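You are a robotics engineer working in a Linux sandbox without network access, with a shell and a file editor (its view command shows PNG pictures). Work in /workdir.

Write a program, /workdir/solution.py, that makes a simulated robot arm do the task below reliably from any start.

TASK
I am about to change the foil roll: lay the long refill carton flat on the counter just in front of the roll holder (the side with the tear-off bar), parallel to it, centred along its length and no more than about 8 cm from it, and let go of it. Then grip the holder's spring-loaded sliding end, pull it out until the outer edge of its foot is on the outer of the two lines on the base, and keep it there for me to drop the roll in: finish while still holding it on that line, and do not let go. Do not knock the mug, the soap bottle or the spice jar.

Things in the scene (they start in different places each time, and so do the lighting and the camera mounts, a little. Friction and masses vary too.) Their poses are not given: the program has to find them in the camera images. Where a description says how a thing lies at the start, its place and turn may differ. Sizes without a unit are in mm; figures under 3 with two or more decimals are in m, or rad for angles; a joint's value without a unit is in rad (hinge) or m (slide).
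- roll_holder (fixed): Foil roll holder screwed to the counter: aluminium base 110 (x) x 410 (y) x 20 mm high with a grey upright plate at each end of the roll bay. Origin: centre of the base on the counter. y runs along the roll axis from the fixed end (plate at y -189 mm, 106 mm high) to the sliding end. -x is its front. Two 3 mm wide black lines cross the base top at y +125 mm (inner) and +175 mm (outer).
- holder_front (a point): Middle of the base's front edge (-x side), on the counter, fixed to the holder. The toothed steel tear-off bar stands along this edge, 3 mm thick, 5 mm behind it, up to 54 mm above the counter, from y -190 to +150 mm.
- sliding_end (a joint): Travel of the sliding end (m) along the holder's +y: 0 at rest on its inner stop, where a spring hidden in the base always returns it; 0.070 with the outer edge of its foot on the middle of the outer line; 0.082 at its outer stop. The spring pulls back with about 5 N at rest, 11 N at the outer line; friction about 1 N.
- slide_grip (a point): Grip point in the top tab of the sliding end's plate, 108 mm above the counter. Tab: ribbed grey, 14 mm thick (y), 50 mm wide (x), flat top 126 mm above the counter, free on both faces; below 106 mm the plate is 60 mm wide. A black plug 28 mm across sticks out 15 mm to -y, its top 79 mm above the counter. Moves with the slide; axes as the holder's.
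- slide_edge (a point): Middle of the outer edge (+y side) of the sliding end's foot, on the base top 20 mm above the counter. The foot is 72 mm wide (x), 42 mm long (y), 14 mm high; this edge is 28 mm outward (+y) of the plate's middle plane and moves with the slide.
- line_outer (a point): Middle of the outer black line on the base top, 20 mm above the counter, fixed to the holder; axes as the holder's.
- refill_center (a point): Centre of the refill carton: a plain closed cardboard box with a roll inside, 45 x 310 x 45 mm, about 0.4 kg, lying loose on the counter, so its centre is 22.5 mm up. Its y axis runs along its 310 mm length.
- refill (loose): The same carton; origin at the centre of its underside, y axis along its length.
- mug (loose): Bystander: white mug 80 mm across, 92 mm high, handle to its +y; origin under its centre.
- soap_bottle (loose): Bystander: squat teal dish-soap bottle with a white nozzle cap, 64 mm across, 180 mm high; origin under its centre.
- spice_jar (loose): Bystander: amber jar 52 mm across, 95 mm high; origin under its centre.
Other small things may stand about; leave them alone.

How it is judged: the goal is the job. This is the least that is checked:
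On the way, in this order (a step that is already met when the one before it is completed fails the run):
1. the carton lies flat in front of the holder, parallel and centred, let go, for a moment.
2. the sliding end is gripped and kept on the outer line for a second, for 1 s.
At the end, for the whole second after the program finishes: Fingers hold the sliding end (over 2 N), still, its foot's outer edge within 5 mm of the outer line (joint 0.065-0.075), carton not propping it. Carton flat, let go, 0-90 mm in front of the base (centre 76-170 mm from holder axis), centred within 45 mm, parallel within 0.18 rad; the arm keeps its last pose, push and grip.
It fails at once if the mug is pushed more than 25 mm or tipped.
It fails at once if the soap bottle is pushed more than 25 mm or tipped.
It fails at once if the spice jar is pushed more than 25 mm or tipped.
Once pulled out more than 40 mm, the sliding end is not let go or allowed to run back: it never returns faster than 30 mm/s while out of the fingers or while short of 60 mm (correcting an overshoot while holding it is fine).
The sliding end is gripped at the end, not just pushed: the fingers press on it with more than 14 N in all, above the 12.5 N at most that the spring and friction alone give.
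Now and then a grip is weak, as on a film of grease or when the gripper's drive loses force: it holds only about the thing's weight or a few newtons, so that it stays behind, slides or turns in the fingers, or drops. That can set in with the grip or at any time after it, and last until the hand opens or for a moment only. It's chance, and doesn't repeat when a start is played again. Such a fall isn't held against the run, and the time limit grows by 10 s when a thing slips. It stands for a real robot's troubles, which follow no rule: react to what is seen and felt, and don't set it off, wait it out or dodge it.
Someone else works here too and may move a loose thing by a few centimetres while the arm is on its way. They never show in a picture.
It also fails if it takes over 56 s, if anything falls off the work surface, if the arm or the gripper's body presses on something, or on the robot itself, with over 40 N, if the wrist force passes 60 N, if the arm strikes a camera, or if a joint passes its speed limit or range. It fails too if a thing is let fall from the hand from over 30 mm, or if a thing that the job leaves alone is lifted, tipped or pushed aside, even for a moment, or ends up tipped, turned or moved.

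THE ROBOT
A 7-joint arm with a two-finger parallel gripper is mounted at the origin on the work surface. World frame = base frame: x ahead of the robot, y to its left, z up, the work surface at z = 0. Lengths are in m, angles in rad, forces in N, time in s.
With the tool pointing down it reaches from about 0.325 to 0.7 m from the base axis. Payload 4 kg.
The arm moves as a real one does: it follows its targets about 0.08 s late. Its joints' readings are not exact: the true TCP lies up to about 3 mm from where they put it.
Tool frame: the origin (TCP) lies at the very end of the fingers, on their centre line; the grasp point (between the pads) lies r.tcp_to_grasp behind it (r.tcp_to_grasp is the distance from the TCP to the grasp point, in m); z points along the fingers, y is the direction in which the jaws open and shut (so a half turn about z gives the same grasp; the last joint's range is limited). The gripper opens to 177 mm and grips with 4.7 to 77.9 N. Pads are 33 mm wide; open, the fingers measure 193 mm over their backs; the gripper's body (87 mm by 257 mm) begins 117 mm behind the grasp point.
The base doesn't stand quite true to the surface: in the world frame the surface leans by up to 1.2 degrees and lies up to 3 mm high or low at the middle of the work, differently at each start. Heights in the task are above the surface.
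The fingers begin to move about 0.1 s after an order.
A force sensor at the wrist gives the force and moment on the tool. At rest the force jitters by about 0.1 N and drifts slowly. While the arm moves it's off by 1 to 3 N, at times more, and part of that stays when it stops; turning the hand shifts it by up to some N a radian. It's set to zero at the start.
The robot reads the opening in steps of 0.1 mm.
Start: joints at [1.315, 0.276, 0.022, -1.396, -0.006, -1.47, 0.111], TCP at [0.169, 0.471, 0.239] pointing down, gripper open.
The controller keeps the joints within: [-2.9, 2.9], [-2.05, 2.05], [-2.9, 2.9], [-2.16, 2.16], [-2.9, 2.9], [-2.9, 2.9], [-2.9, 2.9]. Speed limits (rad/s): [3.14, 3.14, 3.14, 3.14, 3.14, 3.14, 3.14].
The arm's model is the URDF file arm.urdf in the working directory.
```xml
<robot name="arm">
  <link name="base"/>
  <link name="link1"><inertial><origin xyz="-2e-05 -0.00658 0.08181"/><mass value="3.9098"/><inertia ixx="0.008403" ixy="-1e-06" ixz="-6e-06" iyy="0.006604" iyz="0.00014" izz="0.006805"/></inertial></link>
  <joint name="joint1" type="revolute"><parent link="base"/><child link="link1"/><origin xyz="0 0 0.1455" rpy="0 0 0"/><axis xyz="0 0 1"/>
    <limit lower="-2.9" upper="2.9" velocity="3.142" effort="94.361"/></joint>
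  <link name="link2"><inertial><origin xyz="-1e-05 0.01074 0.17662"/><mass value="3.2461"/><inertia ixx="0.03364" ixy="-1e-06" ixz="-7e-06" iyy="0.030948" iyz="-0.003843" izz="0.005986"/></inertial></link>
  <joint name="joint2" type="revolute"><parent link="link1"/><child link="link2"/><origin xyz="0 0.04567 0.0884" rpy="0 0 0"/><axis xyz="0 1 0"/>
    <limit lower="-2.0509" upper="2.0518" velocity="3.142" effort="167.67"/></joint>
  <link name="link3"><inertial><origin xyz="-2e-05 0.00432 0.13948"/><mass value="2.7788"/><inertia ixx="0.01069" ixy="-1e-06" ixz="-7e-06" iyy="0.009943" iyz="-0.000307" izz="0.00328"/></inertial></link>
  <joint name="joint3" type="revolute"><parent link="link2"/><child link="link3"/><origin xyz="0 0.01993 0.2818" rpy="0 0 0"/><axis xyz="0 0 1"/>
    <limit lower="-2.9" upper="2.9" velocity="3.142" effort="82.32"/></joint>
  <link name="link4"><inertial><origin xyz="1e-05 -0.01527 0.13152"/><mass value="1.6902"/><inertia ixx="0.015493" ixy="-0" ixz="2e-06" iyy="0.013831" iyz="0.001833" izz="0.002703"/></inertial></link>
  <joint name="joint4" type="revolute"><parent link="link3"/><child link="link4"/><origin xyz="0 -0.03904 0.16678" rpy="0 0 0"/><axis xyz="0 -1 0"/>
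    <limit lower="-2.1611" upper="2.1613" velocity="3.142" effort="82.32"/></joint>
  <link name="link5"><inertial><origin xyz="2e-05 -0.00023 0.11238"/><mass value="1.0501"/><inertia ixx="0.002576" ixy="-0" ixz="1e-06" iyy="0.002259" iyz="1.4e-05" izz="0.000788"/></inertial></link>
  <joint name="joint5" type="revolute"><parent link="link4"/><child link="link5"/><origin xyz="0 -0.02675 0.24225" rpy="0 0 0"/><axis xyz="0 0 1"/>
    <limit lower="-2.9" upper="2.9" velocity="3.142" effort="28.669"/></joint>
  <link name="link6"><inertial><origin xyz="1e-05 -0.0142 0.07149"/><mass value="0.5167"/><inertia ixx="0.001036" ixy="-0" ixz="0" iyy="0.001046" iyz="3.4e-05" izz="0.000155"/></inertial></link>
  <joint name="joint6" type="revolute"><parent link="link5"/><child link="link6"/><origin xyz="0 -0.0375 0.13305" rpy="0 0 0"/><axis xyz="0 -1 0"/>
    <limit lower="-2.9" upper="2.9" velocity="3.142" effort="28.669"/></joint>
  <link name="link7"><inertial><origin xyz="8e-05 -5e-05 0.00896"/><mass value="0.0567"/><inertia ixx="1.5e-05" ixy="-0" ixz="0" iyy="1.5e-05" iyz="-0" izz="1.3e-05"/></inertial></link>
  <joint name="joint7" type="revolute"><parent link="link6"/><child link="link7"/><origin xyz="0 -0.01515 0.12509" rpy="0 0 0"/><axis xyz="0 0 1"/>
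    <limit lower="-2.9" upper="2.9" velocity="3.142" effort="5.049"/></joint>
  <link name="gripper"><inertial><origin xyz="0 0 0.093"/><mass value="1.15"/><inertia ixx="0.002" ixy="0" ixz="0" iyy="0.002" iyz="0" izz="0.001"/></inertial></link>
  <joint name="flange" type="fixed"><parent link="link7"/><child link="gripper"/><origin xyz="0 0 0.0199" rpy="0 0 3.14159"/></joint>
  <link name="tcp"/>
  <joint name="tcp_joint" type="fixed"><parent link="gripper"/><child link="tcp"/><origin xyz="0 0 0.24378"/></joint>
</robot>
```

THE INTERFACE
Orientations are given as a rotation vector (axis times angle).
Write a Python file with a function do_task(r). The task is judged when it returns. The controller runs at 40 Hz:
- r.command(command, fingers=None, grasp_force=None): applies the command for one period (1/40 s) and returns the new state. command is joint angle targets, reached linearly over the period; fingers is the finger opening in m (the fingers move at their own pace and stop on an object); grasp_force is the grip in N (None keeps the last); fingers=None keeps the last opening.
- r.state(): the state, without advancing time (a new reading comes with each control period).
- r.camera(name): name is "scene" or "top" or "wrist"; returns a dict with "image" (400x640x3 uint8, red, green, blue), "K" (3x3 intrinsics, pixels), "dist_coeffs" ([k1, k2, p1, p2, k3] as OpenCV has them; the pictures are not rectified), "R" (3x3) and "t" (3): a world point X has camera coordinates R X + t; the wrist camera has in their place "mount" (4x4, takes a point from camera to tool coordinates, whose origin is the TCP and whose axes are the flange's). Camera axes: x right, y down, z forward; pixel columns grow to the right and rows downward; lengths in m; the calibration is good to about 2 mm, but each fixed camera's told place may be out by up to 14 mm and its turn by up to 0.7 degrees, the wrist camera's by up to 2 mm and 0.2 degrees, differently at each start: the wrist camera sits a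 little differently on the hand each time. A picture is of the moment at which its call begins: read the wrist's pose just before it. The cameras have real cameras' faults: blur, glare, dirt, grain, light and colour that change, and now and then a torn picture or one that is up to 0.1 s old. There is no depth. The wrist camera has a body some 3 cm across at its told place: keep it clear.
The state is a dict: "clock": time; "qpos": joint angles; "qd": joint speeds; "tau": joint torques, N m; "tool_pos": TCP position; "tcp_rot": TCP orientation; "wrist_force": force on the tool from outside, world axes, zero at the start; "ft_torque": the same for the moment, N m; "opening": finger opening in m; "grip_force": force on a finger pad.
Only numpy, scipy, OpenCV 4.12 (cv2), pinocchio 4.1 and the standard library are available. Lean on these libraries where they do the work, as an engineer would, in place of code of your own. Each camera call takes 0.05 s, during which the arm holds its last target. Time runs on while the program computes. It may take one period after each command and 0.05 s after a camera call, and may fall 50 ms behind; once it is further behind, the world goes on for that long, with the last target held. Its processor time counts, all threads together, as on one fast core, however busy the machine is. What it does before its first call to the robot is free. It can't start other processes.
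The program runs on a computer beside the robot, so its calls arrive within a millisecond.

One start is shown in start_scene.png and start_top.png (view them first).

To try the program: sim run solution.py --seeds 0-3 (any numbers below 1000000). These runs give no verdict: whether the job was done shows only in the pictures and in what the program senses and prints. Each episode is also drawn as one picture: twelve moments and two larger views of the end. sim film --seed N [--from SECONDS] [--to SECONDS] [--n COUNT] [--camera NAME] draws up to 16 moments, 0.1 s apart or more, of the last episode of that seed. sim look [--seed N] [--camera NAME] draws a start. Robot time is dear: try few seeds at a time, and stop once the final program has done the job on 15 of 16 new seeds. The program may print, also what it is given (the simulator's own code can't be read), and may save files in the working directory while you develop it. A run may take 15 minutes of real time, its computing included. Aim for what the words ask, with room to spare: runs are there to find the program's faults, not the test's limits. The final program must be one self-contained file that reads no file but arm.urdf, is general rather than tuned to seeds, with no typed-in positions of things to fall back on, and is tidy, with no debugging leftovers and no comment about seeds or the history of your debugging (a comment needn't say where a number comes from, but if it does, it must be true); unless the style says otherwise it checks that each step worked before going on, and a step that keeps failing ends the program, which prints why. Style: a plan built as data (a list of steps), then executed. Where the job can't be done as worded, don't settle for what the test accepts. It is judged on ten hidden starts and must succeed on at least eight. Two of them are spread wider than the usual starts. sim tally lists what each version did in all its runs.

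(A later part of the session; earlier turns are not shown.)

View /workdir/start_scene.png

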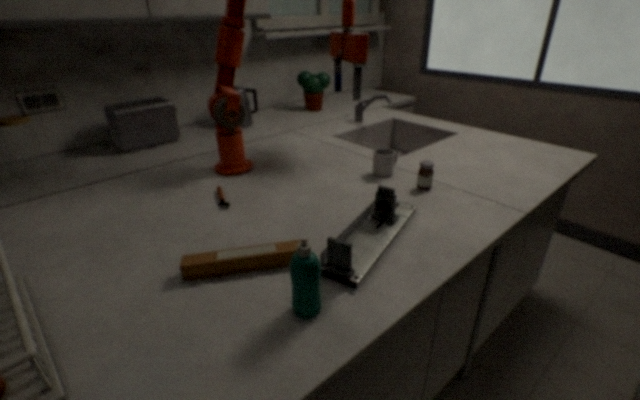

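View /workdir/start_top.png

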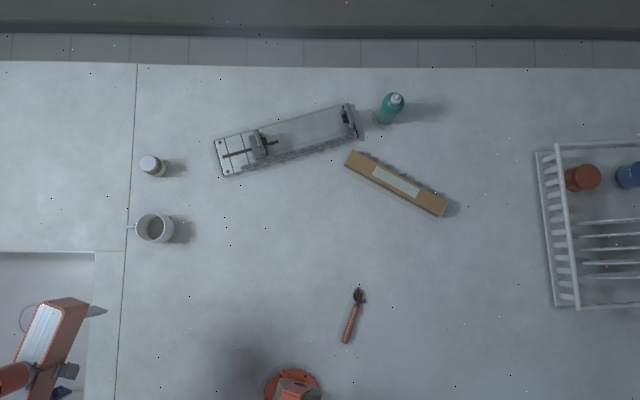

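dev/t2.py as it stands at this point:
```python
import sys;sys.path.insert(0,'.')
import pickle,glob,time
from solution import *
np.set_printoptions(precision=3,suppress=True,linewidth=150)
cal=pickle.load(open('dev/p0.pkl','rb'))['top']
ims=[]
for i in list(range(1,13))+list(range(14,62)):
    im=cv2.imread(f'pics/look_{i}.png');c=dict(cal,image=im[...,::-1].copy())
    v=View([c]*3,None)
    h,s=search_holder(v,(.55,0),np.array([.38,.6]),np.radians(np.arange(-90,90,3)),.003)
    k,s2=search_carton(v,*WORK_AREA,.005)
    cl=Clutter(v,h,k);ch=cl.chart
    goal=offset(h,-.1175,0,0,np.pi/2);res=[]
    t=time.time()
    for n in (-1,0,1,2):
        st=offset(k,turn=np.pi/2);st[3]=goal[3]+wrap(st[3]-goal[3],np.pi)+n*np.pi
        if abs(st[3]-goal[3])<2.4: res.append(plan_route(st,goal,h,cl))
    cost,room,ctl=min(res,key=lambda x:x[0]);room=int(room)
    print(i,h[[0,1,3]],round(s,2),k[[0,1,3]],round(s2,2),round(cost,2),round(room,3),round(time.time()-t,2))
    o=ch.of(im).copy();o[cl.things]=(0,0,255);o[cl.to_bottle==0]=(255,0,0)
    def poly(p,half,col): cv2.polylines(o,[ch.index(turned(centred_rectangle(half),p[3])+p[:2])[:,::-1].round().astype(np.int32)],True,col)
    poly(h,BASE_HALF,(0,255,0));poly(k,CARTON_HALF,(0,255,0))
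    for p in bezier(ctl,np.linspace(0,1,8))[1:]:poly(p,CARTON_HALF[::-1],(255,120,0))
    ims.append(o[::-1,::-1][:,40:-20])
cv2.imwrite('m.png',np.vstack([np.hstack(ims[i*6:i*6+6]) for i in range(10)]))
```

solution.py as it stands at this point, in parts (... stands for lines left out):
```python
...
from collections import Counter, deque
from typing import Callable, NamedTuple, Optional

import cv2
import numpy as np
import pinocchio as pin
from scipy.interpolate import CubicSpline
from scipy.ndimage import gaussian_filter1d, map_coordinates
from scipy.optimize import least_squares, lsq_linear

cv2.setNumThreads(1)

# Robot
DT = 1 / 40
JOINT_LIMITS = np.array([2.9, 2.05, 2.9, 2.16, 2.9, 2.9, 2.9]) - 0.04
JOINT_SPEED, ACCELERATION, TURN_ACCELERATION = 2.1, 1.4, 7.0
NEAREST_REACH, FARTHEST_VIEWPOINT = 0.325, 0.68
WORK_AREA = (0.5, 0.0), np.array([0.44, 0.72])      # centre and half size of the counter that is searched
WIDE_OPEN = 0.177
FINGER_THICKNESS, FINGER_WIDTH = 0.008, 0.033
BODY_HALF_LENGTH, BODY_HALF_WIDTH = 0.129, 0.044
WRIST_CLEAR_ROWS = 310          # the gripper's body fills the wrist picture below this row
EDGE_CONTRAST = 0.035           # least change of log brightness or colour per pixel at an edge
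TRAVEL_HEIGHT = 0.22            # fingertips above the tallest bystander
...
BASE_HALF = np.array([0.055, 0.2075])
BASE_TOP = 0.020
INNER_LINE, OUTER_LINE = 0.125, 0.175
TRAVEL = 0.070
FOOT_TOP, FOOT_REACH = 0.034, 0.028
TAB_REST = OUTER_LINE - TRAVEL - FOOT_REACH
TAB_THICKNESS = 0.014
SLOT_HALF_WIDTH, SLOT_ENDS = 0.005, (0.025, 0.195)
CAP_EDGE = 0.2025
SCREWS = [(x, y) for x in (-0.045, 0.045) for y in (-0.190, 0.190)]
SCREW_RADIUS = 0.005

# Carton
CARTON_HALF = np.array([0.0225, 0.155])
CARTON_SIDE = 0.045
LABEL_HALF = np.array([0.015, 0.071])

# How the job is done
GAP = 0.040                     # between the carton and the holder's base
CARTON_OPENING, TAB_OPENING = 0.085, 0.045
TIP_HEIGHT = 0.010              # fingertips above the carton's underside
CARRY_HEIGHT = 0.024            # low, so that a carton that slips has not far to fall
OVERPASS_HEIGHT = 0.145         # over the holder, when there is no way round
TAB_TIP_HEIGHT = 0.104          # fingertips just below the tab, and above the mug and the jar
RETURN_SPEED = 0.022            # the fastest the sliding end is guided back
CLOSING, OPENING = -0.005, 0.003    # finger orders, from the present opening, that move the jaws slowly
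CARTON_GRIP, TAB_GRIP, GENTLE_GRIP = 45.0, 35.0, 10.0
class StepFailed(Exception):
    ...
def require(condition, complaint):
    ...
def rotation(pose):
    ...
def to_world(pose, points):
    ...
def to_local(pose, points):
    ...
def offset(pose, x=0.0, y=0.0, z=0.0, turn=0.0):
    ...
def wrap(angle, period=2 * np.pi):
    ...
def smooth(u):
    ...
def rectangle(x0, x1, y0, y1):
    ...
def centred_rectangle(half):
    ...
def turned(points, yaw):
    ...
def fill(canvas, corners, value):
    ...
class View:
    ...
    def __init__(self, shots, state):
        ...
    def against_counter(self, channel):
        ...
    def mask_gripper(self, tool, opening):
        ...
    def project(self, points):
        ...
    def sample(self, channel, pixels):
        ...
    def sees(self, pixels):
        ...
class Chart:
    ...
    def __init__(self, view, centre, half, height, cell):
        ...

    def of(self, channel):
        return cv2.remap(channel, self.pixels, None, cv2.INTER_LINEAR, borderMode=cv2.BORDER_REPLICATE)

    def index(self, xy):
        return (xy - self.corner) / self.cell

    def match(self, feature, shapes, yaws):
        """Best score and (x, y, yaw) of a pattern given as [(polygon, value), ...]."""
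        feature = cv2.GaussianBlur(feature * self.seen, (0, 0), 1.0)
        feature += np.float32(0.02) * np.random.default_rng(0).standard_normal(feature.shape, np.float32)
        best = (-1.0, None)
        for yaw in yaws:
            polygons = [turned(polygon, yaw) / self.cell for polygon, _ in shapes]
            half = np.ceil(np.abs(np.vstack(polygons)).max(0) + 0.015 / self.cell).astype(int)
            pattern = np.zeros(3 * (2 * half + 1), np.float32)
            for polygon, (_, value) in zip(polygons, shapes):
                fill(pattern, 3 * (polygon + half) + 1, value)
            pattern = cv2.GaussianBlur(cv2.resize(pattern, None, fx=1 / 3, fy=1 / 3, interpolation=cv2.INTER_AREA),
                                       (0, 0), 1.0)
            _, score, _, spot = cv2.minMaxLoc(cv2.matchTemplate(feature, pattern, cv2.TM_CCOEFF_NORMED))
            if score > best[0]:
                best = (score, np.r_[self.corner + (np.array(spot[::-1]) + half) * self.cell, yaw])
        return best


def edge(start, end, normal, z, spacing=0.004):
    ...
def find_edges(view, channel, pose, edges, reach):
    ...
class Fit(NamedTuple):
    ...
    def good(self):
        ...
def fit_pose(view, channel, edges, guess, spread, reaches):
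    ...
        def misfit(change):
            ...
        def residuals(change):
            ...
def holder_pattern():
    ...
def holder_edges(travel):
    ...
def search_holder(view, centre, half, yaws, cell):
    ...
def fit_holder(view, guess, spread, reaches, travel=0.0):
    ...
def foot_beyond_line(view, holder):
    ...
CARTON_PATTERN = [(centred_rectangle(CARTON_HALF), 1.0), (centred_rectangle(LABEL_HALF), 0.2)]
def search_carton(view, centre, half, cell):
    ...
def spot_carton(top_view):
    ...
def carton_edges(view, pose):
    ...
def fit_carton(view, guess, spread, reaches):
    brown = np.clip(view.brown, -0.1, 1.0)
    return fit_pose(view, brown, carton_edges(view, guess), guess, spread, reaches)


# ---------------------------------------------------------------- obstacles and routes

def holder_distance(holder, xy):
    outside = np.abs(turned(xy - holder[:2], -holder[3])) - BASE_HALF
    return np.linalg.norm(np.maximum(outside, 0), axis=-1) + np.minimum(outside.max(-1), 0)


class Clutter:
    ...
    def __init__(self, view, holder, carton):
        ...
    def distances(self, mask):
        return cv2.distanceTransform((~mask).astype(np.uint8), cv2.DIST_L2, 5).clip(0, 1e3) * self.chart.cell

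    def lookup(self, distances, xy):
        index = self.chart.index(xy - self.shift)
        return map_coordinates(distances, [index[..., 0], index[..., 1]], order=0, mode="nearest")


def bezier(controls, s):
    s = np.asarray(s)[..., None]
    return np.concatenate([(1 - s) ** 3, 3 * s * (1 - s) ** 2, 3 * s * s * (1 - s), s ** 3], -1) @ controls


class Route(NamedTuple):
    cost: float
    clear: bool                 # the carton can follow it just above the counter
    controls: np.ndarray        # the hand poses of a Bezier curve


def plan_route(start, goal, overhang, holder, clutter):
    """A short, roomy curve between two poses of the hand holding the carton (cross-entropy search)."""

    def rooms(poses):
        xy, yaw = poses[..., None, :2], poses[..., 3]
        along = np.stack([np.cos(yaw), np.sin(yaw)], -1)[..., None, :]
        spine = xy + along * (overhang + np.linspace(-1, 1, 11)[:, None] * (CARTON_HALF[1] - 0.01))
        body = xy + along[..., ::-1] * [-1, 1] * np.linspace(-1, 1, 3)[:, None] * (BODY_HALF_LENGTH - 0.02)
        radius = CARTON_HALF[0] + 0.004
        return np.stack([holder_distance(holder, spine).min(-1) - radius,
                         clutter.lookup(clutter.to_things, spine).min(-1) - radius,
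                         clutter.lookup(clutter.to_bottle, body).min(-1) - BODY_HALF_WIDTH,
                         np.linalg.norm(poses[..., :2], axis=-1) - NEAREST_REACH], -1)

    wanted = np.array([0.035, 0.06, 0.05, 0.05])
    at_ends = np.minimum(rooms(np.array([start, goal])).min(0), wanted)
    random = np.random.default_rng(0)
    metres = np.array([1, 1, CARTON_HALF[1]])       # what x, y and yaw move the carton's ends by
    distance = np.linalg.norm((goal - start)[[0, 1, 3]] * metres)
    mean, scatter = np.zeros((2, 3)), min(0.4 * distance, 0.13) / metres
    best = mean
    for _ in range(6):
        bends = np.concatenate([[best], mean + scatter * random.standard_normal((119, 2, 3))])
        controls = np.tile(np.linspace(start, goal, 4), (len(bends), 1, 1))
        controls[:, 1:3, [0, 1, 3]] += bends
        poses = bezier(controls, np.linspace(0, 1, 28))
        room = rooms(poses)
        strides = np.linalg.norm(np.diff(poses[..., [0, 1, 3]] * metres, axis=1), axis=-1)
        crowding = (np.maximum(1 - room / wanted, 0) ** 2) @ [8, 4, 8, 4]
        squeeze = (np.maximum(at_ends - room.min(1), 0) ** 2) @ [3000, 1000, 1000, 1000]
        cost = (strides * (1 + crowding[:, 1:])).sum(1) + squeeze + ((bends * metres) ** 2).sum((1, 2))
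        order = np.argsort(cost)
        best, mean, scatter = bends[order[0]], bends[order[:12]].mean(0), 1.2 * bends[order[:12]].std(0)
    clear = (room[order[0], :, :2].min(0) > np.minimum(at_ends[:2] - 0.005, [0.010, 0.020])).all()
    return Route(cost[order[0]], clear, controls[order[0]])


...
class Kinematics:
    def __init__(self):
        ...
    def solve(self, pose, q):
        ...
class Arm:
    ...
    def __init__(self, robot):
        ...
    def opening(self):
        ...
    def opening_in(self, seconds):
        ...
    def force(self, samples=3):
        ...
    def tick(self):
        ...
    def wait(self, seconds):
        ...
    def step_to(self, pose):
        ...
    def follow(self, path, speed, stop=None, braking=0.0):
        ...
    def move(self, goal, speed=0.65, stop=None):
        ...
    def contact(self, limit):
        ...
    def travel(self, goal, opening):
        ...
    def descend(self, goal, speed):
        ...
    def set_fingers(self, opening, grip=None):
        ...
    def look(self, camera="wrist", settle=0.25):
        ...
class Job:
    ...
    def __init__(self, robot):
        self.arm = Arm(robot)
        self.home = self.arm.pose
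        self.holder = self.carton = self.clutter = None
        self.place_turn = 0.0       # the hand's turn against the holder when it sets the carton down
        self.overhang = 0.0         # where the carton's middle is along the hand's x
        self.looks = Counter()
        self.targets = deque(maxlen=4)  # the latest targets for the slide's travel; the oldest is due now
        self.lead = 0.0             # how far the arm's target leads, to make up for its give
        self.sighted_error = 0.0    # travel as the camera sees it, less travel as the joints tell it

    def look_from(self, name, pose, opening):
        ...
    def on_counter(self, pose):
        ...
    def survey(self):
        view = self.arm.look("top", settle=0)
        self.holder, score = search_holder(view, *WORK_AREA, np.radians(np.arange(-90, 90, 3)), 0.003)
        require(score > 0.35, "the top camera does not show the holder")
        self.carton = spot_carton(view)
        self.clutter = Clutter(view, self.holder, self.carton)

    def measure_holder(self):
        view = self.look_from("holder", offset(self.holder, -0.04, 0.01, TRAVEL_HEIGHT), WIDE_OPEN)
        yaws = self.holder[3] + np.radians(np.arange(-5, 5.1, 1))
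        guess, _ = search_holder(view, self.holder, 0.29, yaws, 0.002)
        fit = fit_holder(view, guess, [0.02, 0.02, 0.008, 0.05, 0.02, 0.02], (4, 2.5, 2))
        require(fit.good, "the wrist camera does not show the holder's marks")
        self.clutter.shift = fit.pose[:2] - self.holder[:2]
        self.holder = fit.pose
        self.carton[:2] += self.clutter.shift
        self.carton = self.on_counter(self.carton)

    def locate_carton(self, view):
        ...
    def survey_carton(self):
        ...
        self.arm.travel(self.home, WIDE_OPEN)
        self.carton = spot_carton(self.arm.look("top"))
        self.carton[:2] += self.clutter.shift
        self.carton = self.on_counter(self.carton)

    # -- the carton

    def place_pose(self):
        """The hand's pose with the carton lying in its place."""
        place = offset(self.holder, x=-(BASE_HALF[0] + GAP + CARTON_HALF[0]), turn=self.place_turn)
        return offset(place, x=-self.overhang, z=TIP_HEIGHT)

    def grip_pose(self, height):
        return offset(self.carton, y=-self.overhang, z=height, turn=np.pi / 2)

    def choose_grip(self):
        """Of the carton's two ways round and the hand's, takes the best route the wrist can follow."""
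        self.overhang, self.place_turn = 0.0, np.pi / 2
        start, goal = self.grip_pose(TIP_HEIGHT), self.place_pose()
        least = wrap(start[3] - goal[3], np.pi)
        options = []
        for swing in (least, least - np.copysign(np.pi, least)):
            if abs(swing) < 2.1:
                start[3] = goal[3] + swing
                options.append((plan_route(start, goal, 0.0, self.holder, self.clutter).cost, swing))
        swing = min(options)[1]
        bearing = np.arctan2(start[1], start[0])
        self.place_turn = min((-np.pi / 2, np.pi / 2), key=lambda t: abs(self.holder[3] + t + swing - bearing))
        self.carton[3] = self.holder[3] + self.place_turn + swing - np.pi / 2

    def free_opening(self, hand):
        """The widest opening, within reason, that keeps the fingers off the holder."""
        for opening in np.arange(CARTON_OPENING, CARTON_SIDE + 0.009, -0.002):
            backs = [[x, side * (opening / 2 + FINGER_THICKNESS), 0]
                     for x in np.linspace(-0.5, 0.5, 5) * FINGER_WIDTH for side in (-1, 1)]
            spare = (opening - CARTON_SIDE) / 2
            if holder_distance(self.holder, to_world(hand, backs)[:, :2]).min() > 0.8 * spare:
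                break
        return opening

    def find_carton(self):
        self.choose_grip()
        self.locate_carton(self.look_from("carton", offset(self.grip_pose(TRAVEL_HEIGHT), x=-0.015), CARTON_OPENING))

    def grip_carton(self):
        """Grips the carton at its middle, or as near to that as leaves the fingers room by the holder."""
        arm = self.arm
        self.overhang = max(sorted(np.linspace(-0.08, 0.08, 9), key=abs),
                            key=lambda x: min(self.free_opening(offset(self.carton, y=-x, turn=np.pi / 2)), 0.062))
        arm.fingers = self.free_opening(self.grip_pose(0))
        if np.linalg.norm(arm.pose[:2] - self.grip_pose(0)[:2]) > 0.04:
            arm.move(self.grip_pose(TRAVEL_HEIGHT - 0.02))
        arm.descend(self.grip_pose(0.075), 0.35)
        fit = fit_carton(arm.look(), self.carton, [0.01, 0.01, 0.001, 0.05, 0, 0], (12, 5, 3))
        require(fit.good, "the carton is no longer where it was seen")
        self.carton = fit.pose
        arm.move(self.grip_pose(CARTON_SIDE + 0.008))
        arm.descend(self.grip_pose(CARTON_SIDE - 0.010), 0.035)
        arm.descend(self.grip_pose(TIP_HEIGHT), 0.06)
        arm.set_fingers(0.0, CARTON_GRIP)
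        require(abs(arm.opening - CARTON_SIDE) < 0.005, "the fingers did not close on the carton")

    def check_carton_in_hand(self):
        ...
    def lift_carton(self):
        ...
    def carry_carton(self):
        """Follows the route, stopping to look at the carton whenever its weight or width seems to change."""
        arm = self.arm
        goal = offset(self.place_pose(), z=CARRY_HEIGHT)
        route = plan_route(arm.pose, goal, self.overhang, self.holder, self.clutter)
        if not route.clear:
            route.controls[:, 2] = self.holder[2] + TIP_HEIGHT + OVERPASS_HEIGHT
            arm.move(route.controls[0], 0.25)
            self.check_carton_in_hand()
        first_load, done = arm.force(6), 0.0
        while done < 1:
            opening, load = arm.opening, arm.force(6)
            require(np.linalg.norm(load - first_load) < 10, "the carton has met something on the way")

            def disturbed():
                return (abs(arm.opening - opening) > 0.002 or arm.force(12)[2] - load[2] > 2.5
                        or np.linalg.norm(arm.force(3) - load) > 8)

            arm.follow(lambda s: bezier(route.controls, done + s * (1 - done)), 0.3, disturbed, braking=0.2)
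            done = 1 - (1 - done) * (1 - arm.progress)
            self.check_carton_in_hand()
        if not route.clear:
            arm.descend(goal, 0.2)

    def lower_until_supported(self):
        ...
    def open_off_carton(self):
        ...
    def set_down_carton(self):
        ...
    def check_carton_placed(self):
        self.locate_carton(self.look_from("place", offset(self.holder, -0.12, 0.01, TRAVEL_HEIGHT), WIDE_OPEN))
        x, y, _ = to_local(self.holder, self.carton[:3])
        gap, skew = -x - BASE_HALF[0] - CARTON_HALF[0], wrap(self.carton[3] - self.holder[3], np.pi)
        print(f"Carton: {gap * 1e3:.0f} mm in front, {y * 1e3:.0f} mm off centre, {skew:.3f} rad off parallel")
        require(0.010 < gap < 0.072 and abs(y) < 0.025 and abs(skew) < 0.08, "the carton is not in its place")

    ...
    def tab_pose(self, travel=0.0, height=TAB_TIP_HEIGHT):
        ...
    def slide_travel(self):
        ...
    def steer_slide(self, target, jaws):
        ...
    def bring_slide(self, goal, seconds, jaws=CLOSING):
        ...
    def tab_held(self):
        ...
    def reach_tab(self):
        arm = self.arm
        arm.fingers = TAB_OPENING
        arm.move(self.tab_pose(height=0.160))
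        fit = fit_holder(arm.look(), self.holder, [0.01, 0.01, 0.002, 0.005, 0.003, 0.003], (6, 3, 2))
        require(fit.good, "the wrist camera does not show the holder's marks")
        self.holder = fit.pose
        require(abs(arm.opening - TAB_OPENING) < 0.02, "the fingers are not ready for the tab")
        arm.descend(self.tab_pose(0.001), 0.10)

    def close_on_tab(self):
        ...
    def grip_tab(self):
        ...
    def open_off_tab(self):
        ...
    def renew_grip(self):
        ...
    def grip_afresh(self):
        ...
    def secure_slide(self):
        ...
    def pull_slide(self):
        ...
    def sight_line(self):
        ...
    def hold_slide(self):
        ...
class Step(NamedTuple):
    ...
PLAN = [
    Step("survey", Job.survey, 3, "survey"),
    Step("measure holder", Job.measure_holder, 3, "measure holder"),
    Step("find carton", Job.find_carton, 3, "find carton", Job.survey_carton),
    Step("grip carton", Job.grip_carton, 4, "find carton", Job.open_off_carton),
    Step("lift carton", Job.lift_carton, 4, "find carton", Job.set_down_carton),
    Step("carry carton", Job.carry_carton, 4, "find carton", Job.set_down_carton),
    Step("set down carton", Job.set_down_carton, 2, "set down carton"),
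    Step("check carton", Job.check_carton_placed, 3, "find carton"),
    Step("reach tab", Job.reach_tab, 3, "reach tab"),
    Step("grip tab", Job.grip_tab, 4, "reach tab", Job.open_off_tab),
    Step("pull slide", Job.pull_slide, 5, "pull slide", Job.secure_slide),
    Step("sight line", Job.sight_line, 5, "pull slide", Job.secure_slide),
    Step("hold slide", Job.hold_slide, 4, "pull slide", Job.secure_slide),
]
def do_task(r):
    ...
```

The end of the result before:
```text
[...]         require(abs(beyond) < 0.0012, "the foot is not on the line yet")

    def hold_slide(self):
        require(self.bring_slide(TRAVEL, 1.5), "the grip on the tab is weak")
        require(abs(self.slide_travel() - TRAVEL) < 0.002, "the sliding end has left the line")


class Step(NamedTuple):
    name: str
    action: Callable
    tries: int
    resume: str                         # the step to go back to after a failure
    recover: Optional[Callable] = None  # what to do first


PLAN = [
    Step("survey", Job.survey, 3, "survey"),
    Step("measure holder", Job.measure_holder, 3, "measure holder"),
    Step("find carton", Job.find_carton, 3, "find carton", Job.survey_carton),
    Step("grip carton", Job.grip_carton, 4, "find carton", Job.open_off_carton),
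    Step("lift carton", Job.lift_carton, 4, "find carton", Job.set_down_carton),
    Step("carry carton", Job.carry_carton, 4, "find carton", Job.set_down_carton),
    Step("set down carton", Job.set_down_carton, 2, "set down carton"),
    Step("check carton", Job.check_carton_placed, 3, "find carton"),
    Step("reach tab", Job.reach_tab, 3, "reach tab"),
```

```bash
cd /workdir; python3 - <<'E'
import sys,pickle,numpy as np
sys.path.insert(0,'.')
from solution import *
L=pickle.load(open('dev/log_28.pkl','rb'));V=L['views']
a=cv2.resize(V[0][0][0]['image'][80:280,110:430,::-1],None,fx=2,fy=2,interpolation=cv2.INTER_CUBIC)
cv2.imwrite('m.png',np.vstack([np.hstack([a,V[1][0][0]['image'][...,::-1]]),np.hstack([V[-4][0][0]['image'][...,::-1],V[-3][0][0]['image'][...,::-1]])]))
E
```

View /workdir/m.png

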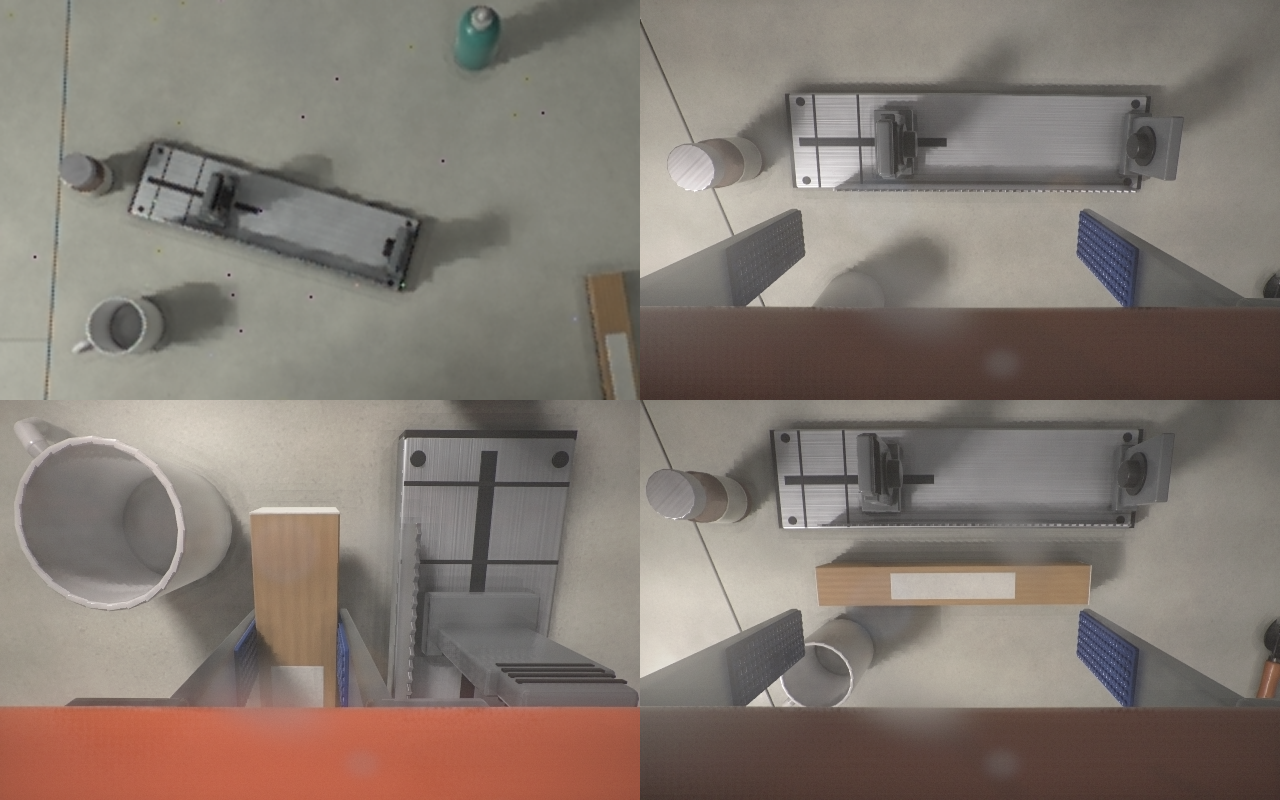

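```bash
cd /workdir; python3 - <<'E'
s=open('solution.py').read()
def rep(a,b):
    global s
    assert s.count(a)==1,a
    s=s.replace(a,b)
a=s.index("def holder_distance(");b=s.index("def bezier(")
s=s[:a]+'''def find_rim(view, radius, height, taken):
    """The clearest level circle of this size away from the discs already taken, as (x, y, radius), or None."""
    chart = Chart(view, *WORK_AREA, height, 0.0025)
    dark = cv2.GaussianBlur(chart.of(view.dark), (0, 0), 0.6)
    gradient = cv2.Scharr(dark, -1, 0, 1, scale=1 / 32) + 1j * cv2.Scharr(dark, -1, 1, 0, scale=1 / 32)
    direction = chart.seen * gradient ** 2 / (np.abs(gradient) ** 2 + 0.025 ** 2)
    steps = np.arange(-20, 21) * chart.cell
    spokes = steps[:, None] + 1j * steps
    ring = np.exp(-((np.abs(spokes) - radius + 0.002) / 0.004) ** 2)
    score = fftconvolve(direction, ring / ring.sum() * np.exp(-2j * np.angle(spokes)), "same").real
    for x, y, size in taken:
        row, column = chart.index(np.array([x, y]))
        cv2.circle(score := np.ascontiguousarray(score), (int(column), int(row)), int(size / chart.cell) + 8, 0, -1)
    best = np.unravel_index(np.argmax(score), score.shape)
    return (*(chart.corner + np.array(best) * chart.cell), radius) if score[best] > RIM_SCORE else None


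class Obstacles:
    """What the carton and the hand must keep away from, as the top camera shows it."""

    def __init__(self, view, holder, carton):
        self.chart = chart = Chart(view, *WORK_AREA, BASE_TOP, 0.004)
        self.holder = holder
        self.shift = np.zeros(2)    # the top camera's error, known once the wrist camera has seen the holder
        dark, brown, teal = (cv2.medianBlur(chart.of(c), 3) for c in (view.dark, view.brown, view.teal))
        relief = cv2.morphologyEx(cv2.GaussianBlur(dark, (0, 0), 0.7), cv2.MORPH_GRADIENT, np.ones((3, 3), np.uint8))
        outlines = (relief > 0.22).astype(np.uint8)
        self.discs = []
        for radius, height in (MUG, JAR):
            if disc := find_rim(view, radius, height, self.discs):
                self.discs.append(disc)
                row, column = chart.index(np.array(disc[:2]))
                cv2.circle(outlines, (int(column), int(row)), int(SHADOW_LENGTH / chart.cell), 0, -1)
        things = (outlines | (np.abs(brown) > 0.3) | (teal > 0.25)) * chart.seen
        for pose, half in ((holder, BASE_HALF + 0.03), (carton, CARTON_HALF + 0.03)):
            fill(things, chart.index(turned(centred_rectangle(half), pose[3]) + pose[:2]), 0)
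        _, labels, stats, _ = cv2.connectedComponentsWithStats(things)
        things = (things > 0) & (stats[labels, cv2.CC_STAT_AREA] * chart.cell ** 2 > 1.5e-4)
        self.thing_map, self.bottle_map = (
            cv2.distanceTransform((~mask).astype(np.uint8), cv2.DIST_L2, 5).clip(0, 1e3) * chart.cell
            for mask in (things, things & (cv2.medianBlur(teal, 5) > 0.25)))

    def correct(self, holder):
        """Takes the holder's true pose, and moves the rest of the top camera's picture with it."""
        self.shift += holder[:2] - self.holder[:2]
        self.holder = holder

    def lookup(self, distances, xy):
        index = self.chart.index(xy - self.shift)
        return map_coordinates(distances, [index[..., 0], index[..., 1]], order=0, mode="nearest")

    def to_holder(self, xy):
        outside = np.abs(turned(xy - self.holder[:2], -self.holder[3])) - BASE_HALF
        return np.linalg.norm(np.maximum(outside, 0), axis=-1) + np.minimum(outside.max(-1), 0)

    def to_loose_things(self, xy):
        to_discs = [np.linalg.norm(xy - self.shift - [x, y], axis=-1) - radius for x, y, radius in self.discs]
        return np.min([self.lookup(self.thing_map, xy)] + to_discs, axis=0)

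    def rooms(self, hands, overhang):
        """For poses of the hand holding the carton: the room to the holder and to loose things,
        the gripper body's room to the bottle, and the room to the inner limit of the arm's reach."""
        xy, yaw = hands[..., None, :2], hands[..., 3]
        along = np.stack([np.cos(yaw), np.sin(yaw)], -1)[..., None, :]
        spine = xy + along * (overhang + np.linspace(-1, 1, 11)[:, None] * (CARTON_HALF[1] - 0.01))
        body = xy + along[..., ::-1] * [-1, 1] * np.linspace(-1, 1, 3)[:, None] * (BODY_HALF_LENGTH - 0.02)
        radius = CARTON_HALF[0] + 0.002
        return np.stack([self.to_holder(spine).min(-1) - radius,
                         self.to_loose_things(spine).min(-1) - radius,
                         self.lookup(self.bottle_map, body).min(-1) - BODY_HALF_WIDTH,
                         np.linalg.norm(hands[..., :2], axis=-1) - NEAREST_REACH], -1)


'''+s[b:]
a=s.index("\n    def rooms(poses):");b=s.index("    wanted = np.array([0.035")
s=s[:a]+s[b:]
rep("overhang, holder, clutter):","overhang, obstacles):")
rep("rooms(np.array([start, goal]))","obstacles.rooms(np.array([start, goal]), overhang)")
rep("room = rooms(poses)","room = obstacles.rooms(poses, overhang)")
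rep("[3000, 1000, 1000, 1000]","[3000, 3000, 1000, 1000]")
s=s.replace("self.holder, self.clutter)","self.obstacles)")
rep("self.clutter = Clutter(","self.obstacles = Obstacles(")
rep("self.carton = self.clutter = None","self.carton = self.obstacles = None")
rep("        self.clutter.shift = fit.pose[:2] - self.holder[:2]\n        self.holder = fit.pose\n","        self.holder = fit.pose\n        self.obstacles.correct(self.holder)\n")
s=s.replace("self.clutter.shift","self.obstacles.shift")
rep('''            if holder_distance(self.holder, to_world(hand, backs)[:, :2]).min() > 0.8 * spare:
''','''            xy = to_world(hand, backs)[:, :2]
            if min(self.obstacles.to_holder(xy).min(), self.obstacles.to_loose_things(xy).min()) > 0.8 * spare:
''')
rep("keeps the fingers off the holder","keeps the fingers off other things")
rep("from scipy.optimize import least_squares, lsq_linear\n","from scipy.optimize import least_squares, lsq_linear\nfrom scipy.signal import fftconvolve\n")
rep("\n# How the job is done\n","""
# Bystanders
MUG, JAR = (0.040, 0.092), (0.026, 0.095)           # radius and height of the rim
RIM_SCORE = 0.3
SHADOW_LENGTH = 0.17            # grey outlines this near to the mug or the jar are taken for its shadow

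# How the job is done
""")
rep('''    def place_pose(self):
        """The hand's pose with the carton lying in its place."""
        place = offset(self.holder, x=-(BASE_HALF[0] + GAP + CARTON_HALF[0]), turn=self.place_turn)
        return offset(place, x=-self.overhang, z=TIP_HEIGHT)
''','''    def place_pose(self):
        """The hand's pose with the carton in its place, which gives way a little to things that crowd it."""
        gaps, slides = (a.ravel() for a in np.meshgrid(np.arange(0.022, 0.061, 0.002), np.linspace(-0.02, 0.02, 9)))
        places = np.array([offset(self.holder, -(BASE_HALF[0] + gap + CARTON_HALF[0]), slide, 0, self.place_turn)
                           for gap, slide in zip(gaps, slides)])
        rooms = self.obstacles.rooms(places, 0.0)
        crowding = np.maximum(0.035 - rooms[:, 1], 0) + np.maximum(0.02 - rooms[:, 3], 0)
        place = places[np.argmin(0.4 * np.abs(gaps - GAP) + 0.6 * np.abs(slides) + crowding)]
        return offset(place, x=-self.overhang, z=TIP_HEIGHT)
''')
rep('''    def grip_carton(self):
        """Grips the carton at its middle, or as near to that as leaves the fingers room by the holder."""
        arm = self.arm
        self.overhang = max(sorted(np.linspace(-0.08, 0.08, 9), key=abs),
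                            key=lambda x: min(self.free_opening(offset(self.carton, y=-x, turn=np.pi / 2)), 0.062))
''','''    def crowding_at_grip(self, overhang):
        hand = offset(self.carton, y=-overhang, turn=np.pi / 2)
        return max(0.062 - self.free_opening(hand), 0) + max(0.01 - self.obstacles.rooms(hand, overhang)[2], 0)

    def grip_carton(self):
        """Grips the carton at its middle, or as near to that as leaves room for the fingers and the hand."""
        arm = self.arm
        self.overhang = min(sorted(np.linspace(-0.08, 0.08, 9), key=abs), key=self.crowding_at_grip)
''')
rep("abs(y) < 0.025","abs(y) < 0.032")
rep("        cv2.circle(score := np.ascontiguousarray(score), (int(column), int(row)), int(size / chart.cell) + 8, 0, -1)\n","        chart.erase(score, (x, y), size + 0.02)\n")
rep("        row, column = chart.index(np.array([x, y]))\n","")
rep('"same").real\n','"same").real.copy()\n')
rep("""                row, column = chart.index(np.array(disc[:2]))
                cv2.circle(outlines, (int(column), int(row)), int(SHADOW_LENGTH / chart.cell), 0, -1)
""","                chart.erase(outlines, disc[:2], SHADOW_LENGTH)\n")
rep("    def match(self, feature","""    def erase(self, canvas, xy, radius):
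        row, column = self.index(np.array(xy))
        cv2.circle(canvas, (round(column), round(row)), round(radius / self.cell), 0, -1)

    def match(self, feature""")
open('solution.py','w').write(s)
E
cat > dev/t2.py <<'E'
import sys;sys.path.insert(0,'.')
import pickle,glob,time
import solution as S
from solution import *
np.set_printoptions(precision=3,suppress=True,linewidth=150)
cal=pickle.load(open('dev/p0.pkl','rb'))['top']
ims=[];sc=[]
_f=S.fftconvolve
def ff(*a):
    x=_f(*a);sc.append(x.real);return x
S.fftconvolve=ff
for i in list(range(1,13))+list(range(14,62)):
    im=cv2.imread(f'pics/look_{i}.png');c=dict(cal,image=im[...,::-1].copy())
    v=View([c]*3,None)
    h,s=search_holder(v,*WORK_AREA,np.radians(np.arange(-90,90,3)),.003)
    k=spot_carton(v);t=time.time();sc.clear()
    cl=Obstacles(v,h,k);ch=cl.chart;t=time.time()-t
    c2=Chart(v,*WORK_AREA,.09,.0025);ss=[round(float(x[tuple(np.round(c2.index(np.array(d[:2]))).astype(int))]),2) for x,d in zip(sc,cl.discs)]
    for x in sc[:1]:
        x=x.copy();c2.erase(x,cl.discs[0][:2],.05);ss.append(round(float(x.max()),2))
    j=Job.__new__(Job);j.holder,j.carton,j.obstacles=h,k,cl;j.choose_grip()
    rt=plan_route(j.grip_pose(.01),j.place_pose(),0,cl);P=bezier(rt.controls,np.linspace(0,1,60))
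    print(i,ss,'place',(to_local(h,j.place_pose()[:3])[:2]*1e3).round(),rt.clear,'room',(cl.rooms(P,0).min(0)*1e3).round(),round(t,2))
    o=ch.of(im).copy();o[cl.thing_map==0]=(0,0,255);o[cl.bottle_map==0]=(255,0,0)
    for x,y,r in cl.discs: cv2.circle(o,tuple(int(round(a)) for a in ch.index(np.array([x,y]))[::-1]),round(r/.004),(255,0,255))
    def poly(p,half,col): cv2.polylines(o,[ch.index(turned(centred_rectangle(half),p[3])+p[:2])[:,::-1].round().astype(np.int32)],True,col)
    poly(h,BASE_HALF,(0,255,0));poly(k,CARTON_HALF,(0,255,0))
    for p in bezier(rt.controls,np.linspace(0,1,8))[1:]:poly(p,CARTON_HALF[::-1],(255,120,0))
    ims.append(o[::-1,::-1][:,40:-20])
cv2.imwrite('m.png',np.vstack([np.hstack(ims[i*6:i*6+6]) for i in range(10)]))
E
python3 dev/t2.py
```

View /workdir/m.png

```text
1 [0.64, 0.55, 0.42] place [-118.   -0.] True room [ 34.  69. 258.  97.] 0.08
2 [0.64, 0.65, 0.39] place [-118.   -0.] True room [  38.  122. 3956.  242.] 0.07
3 [0.66, 0.49, 0.39] place [-118.   -0.] True room [ 30.  84. 236.  41.] 0.06
4 [0.59, 0.53, 0.44] place [-118.    0.] True room [ 38.  60. 174. 138.] 0.06
5 [0.59, 0.5, 0.44] place [-118.    0.] True room [ 35.  61. 160. 128.] 0.06
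6 [0.59, 0.51, 0.47] place [-118.    0.] True room [ 37.  40. 264.  51.] 0.06
7 [0.63, 0.65, 0.51] place [-118.   -0.] True room [ 36. 100.  89. 171.] 0.06
8 [0.68, 0.63, 0.42] place [-117.    0.] True room [ 21.  69. 137. 147.] 0.05
9 [0.65, 0.52, 0.42] place [-118.   -0.] True room [ 38.  59. 140. 163.] 0.04
10 [0.57, 0.45, 0.44] place [-118.    0.] True room [ 33.  35. 207. 221.] 0.06
11 [0.64, 0.48, 0.51] place [-126.    0.] True room [ 34.  36. 180. 117.] 0.05
12 [0.41, 0.49, 0.33] place [-118.   -0.] True room [ 38.  81.  89. 193.] 0.05
14 [0.64, 0.52, 0.41] place [-117.    0.] True room [ 36.  70.  90. 136.] 0.05
15 [0.55, 0.68, 0.44] place [-118.   -0.] True room [ 22.  31. 227.  46.] 0.05
16 [0.61, 0.52, 0.5] place [-124.   -0.] True room [ 44.  36. 202. 133.] 0.05
17 [0.61, 0.55, 0.42] place [-118.    0.] True room [ 38.  83. 110. 163.] 0.06
18 [0.51, 0.48, 0.48] place [-138.   -0.] True room [ 58.  20. 162.  71.] 0.06
19 [0.65, 0.6, 0.46] place [-118.    0.] True room [ 35.  90. 118. 146.] 0.06
20 [0.61, 0.49, 0.38] place [-118.    0.] True room [ 38.  69. 167. 139.] 0.05
21 [0.64, 0.65, 0.46] place [-118.    0.] True room [ 38.  59. 159. 115.] 0.05
22 [0.64, 0.5, 0.47] place [-118.    0.] True room [ 38.  60. 152. 148.] 0.05
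23 [0.7, 0.51, 0.48] place [-120.    0.] True room [ 27.  22. 224.  54.] 0.06
24 [0.69, 0.61, 0.47] place [-118.    0.] True room [ 34. 156.  99. 198.] 0.06
25 [0.64, 0.55, 0.42] place [-118.    0.] True room [ 35.  81.  78. 173.] 0.05
26 [0.63, 0.55, 0.49] place [-118.   -0.] True room [ 38. 152. 155. 169.] 0.06
27 [0.62, 0.49, 0.45] place [-135.    0.] True room [ 17.  16. 117. 138.] 0.05
28 [0.61, 0.52, 0.53] place [-118.    0.] True room [ 38. 131. 136. 198.] 0.05
29 [0.59, 0.53, 0.43] place [-118.   -0.] True room [ 35. 156.  82. 270.] 0.05
30 [0.56, 0.54, 0.45] place [-104.    0.] True room [ 24.  34. 256.  62.] 0.06
31 [0.67, 0.51, 0.45] place [-118.   -0.] True room [ 27.  80. 141. 159.] 0.07
32 [0.61, 0.58, 0.51] place [-120.   -0.] True room [ 35.  35. 264.  74.] 0.06
33 [0.65, 0.58, 0.41] place [-118.   -0.] True room [ 28.  64. 113. 155.] 0.05
34 [0.63, 0.5, 0.44] place [-118.    0.] True room [ 33.  56. 189. 107.] 0.05
35 [0.71, 0.52, 0.47] place [-118.    0.] True room [ 38.  61. 215.  91.] 0.05
36 [0.63, 0.62, 0.47] place [-118.    0.] True room [ 35. 141. 161. 144.] 0.06
37 [0.72, 0.49, 0.46] place [-118.    0.] True room [ 35.  79.  90. 263.] 0.05
38 [0.68, 0.53, 0.43] place [-120.    0.] True room [ 33.  34. 278.  60.] 0.05
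39 [0.56, 0.57, 0.48] place [-118.   -0.] True room [ 37. 153. 209.  95.] 0.05
40 [0.62, 0.56, 0.52] place [-126.    0.] True room [  34.   34. 3956.  187.] 0.05
41 [0.61, 0.66, 0.45] place [-118.   -0.] True room [ 35. 180.  59. 263.] 0.05
42 [0.62, 0.69, 0.48] place [-118.    0.] True room [ 33.  60. 162.  65.] 0.05
43 [0.67, 0.56, 0.45] place [-118.    0.] True room [ 38.  60. 140. 169.] 0.05
44 [0.69, 0.52, 0.48] place [-132.    0.] True room [ 37.  35. 146. 220.] 0.05
45 [0.67, 0.61, 0.47] place [-118.   -0.] True room [ 38.  92.  87. 214.] 0.05
46 [0.62, 0.54, 0.4] place [-118.   -0.] True room [ 38. 145. 186. 141.] 0.05
47 [0.6, 0.62, 0.44] place [-118.    0.] True room [ 35. 119.  81. 243.] 0.05
48 [0.65, 0.59, 0.41] place [-118.    0.] True room [ 37.  71. 137. 227.] 0.06
49 [0.62, 0.49, 0.45] place [-117.    0.] True room [ 36.  82.  98. 177.] 0.05
50 [0.66, 0.61, 0.4] place [-118.    0.] True room [ 38. 181.  82. 247.] 0.05
51 [0.66, 0.55, 0.41] place [-118.    0.] True room [ 35.  82.  92. 184.] 0.05
52 [0.71, 0.49, 0.46] place [-130.    0.] True room [ 50.  35.  97. 191.] 0.05
53 [0.63, 0.52, 0.49] place [-117.    0.] True room [ 34.  44.  80. 173.] 0.05
54 [0.7, 0.52, 0.41] place [-118.    0.] True room [ 37.  86. 105. 153.] 0.06
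55 [0.67, 0.52, 0.42] place [-118.   -0.] True room [ 38.  76.  95. 256.] 0.05
56 [0.58, 0.53, 0.39] place [-118.    0.] True room [ 38. 192. 106. 209.] 0.05
57 [0.61, 0.53, 0.38] place [-118.   -0.] True room [ 35.  41. 188. 119.] 0.05
58 [0.54, 0.45, 0.37] place [-118.    0.] True room [ 35.  83. 138. 240.] 0.05
59 [0.68, 0.51, 0.36] place [-118.    0.] True room [ 34.  64. 160. 142.] 0.06
60 [0.62, 0.51, 0.43] place [-118.    0.] True room [ 23.  23. 290.  36.] 0.05
61 [0.7, 0.57, 0.44] place [-118.    0.] True room [ 35.  76. 169.  79.] 0.06
```

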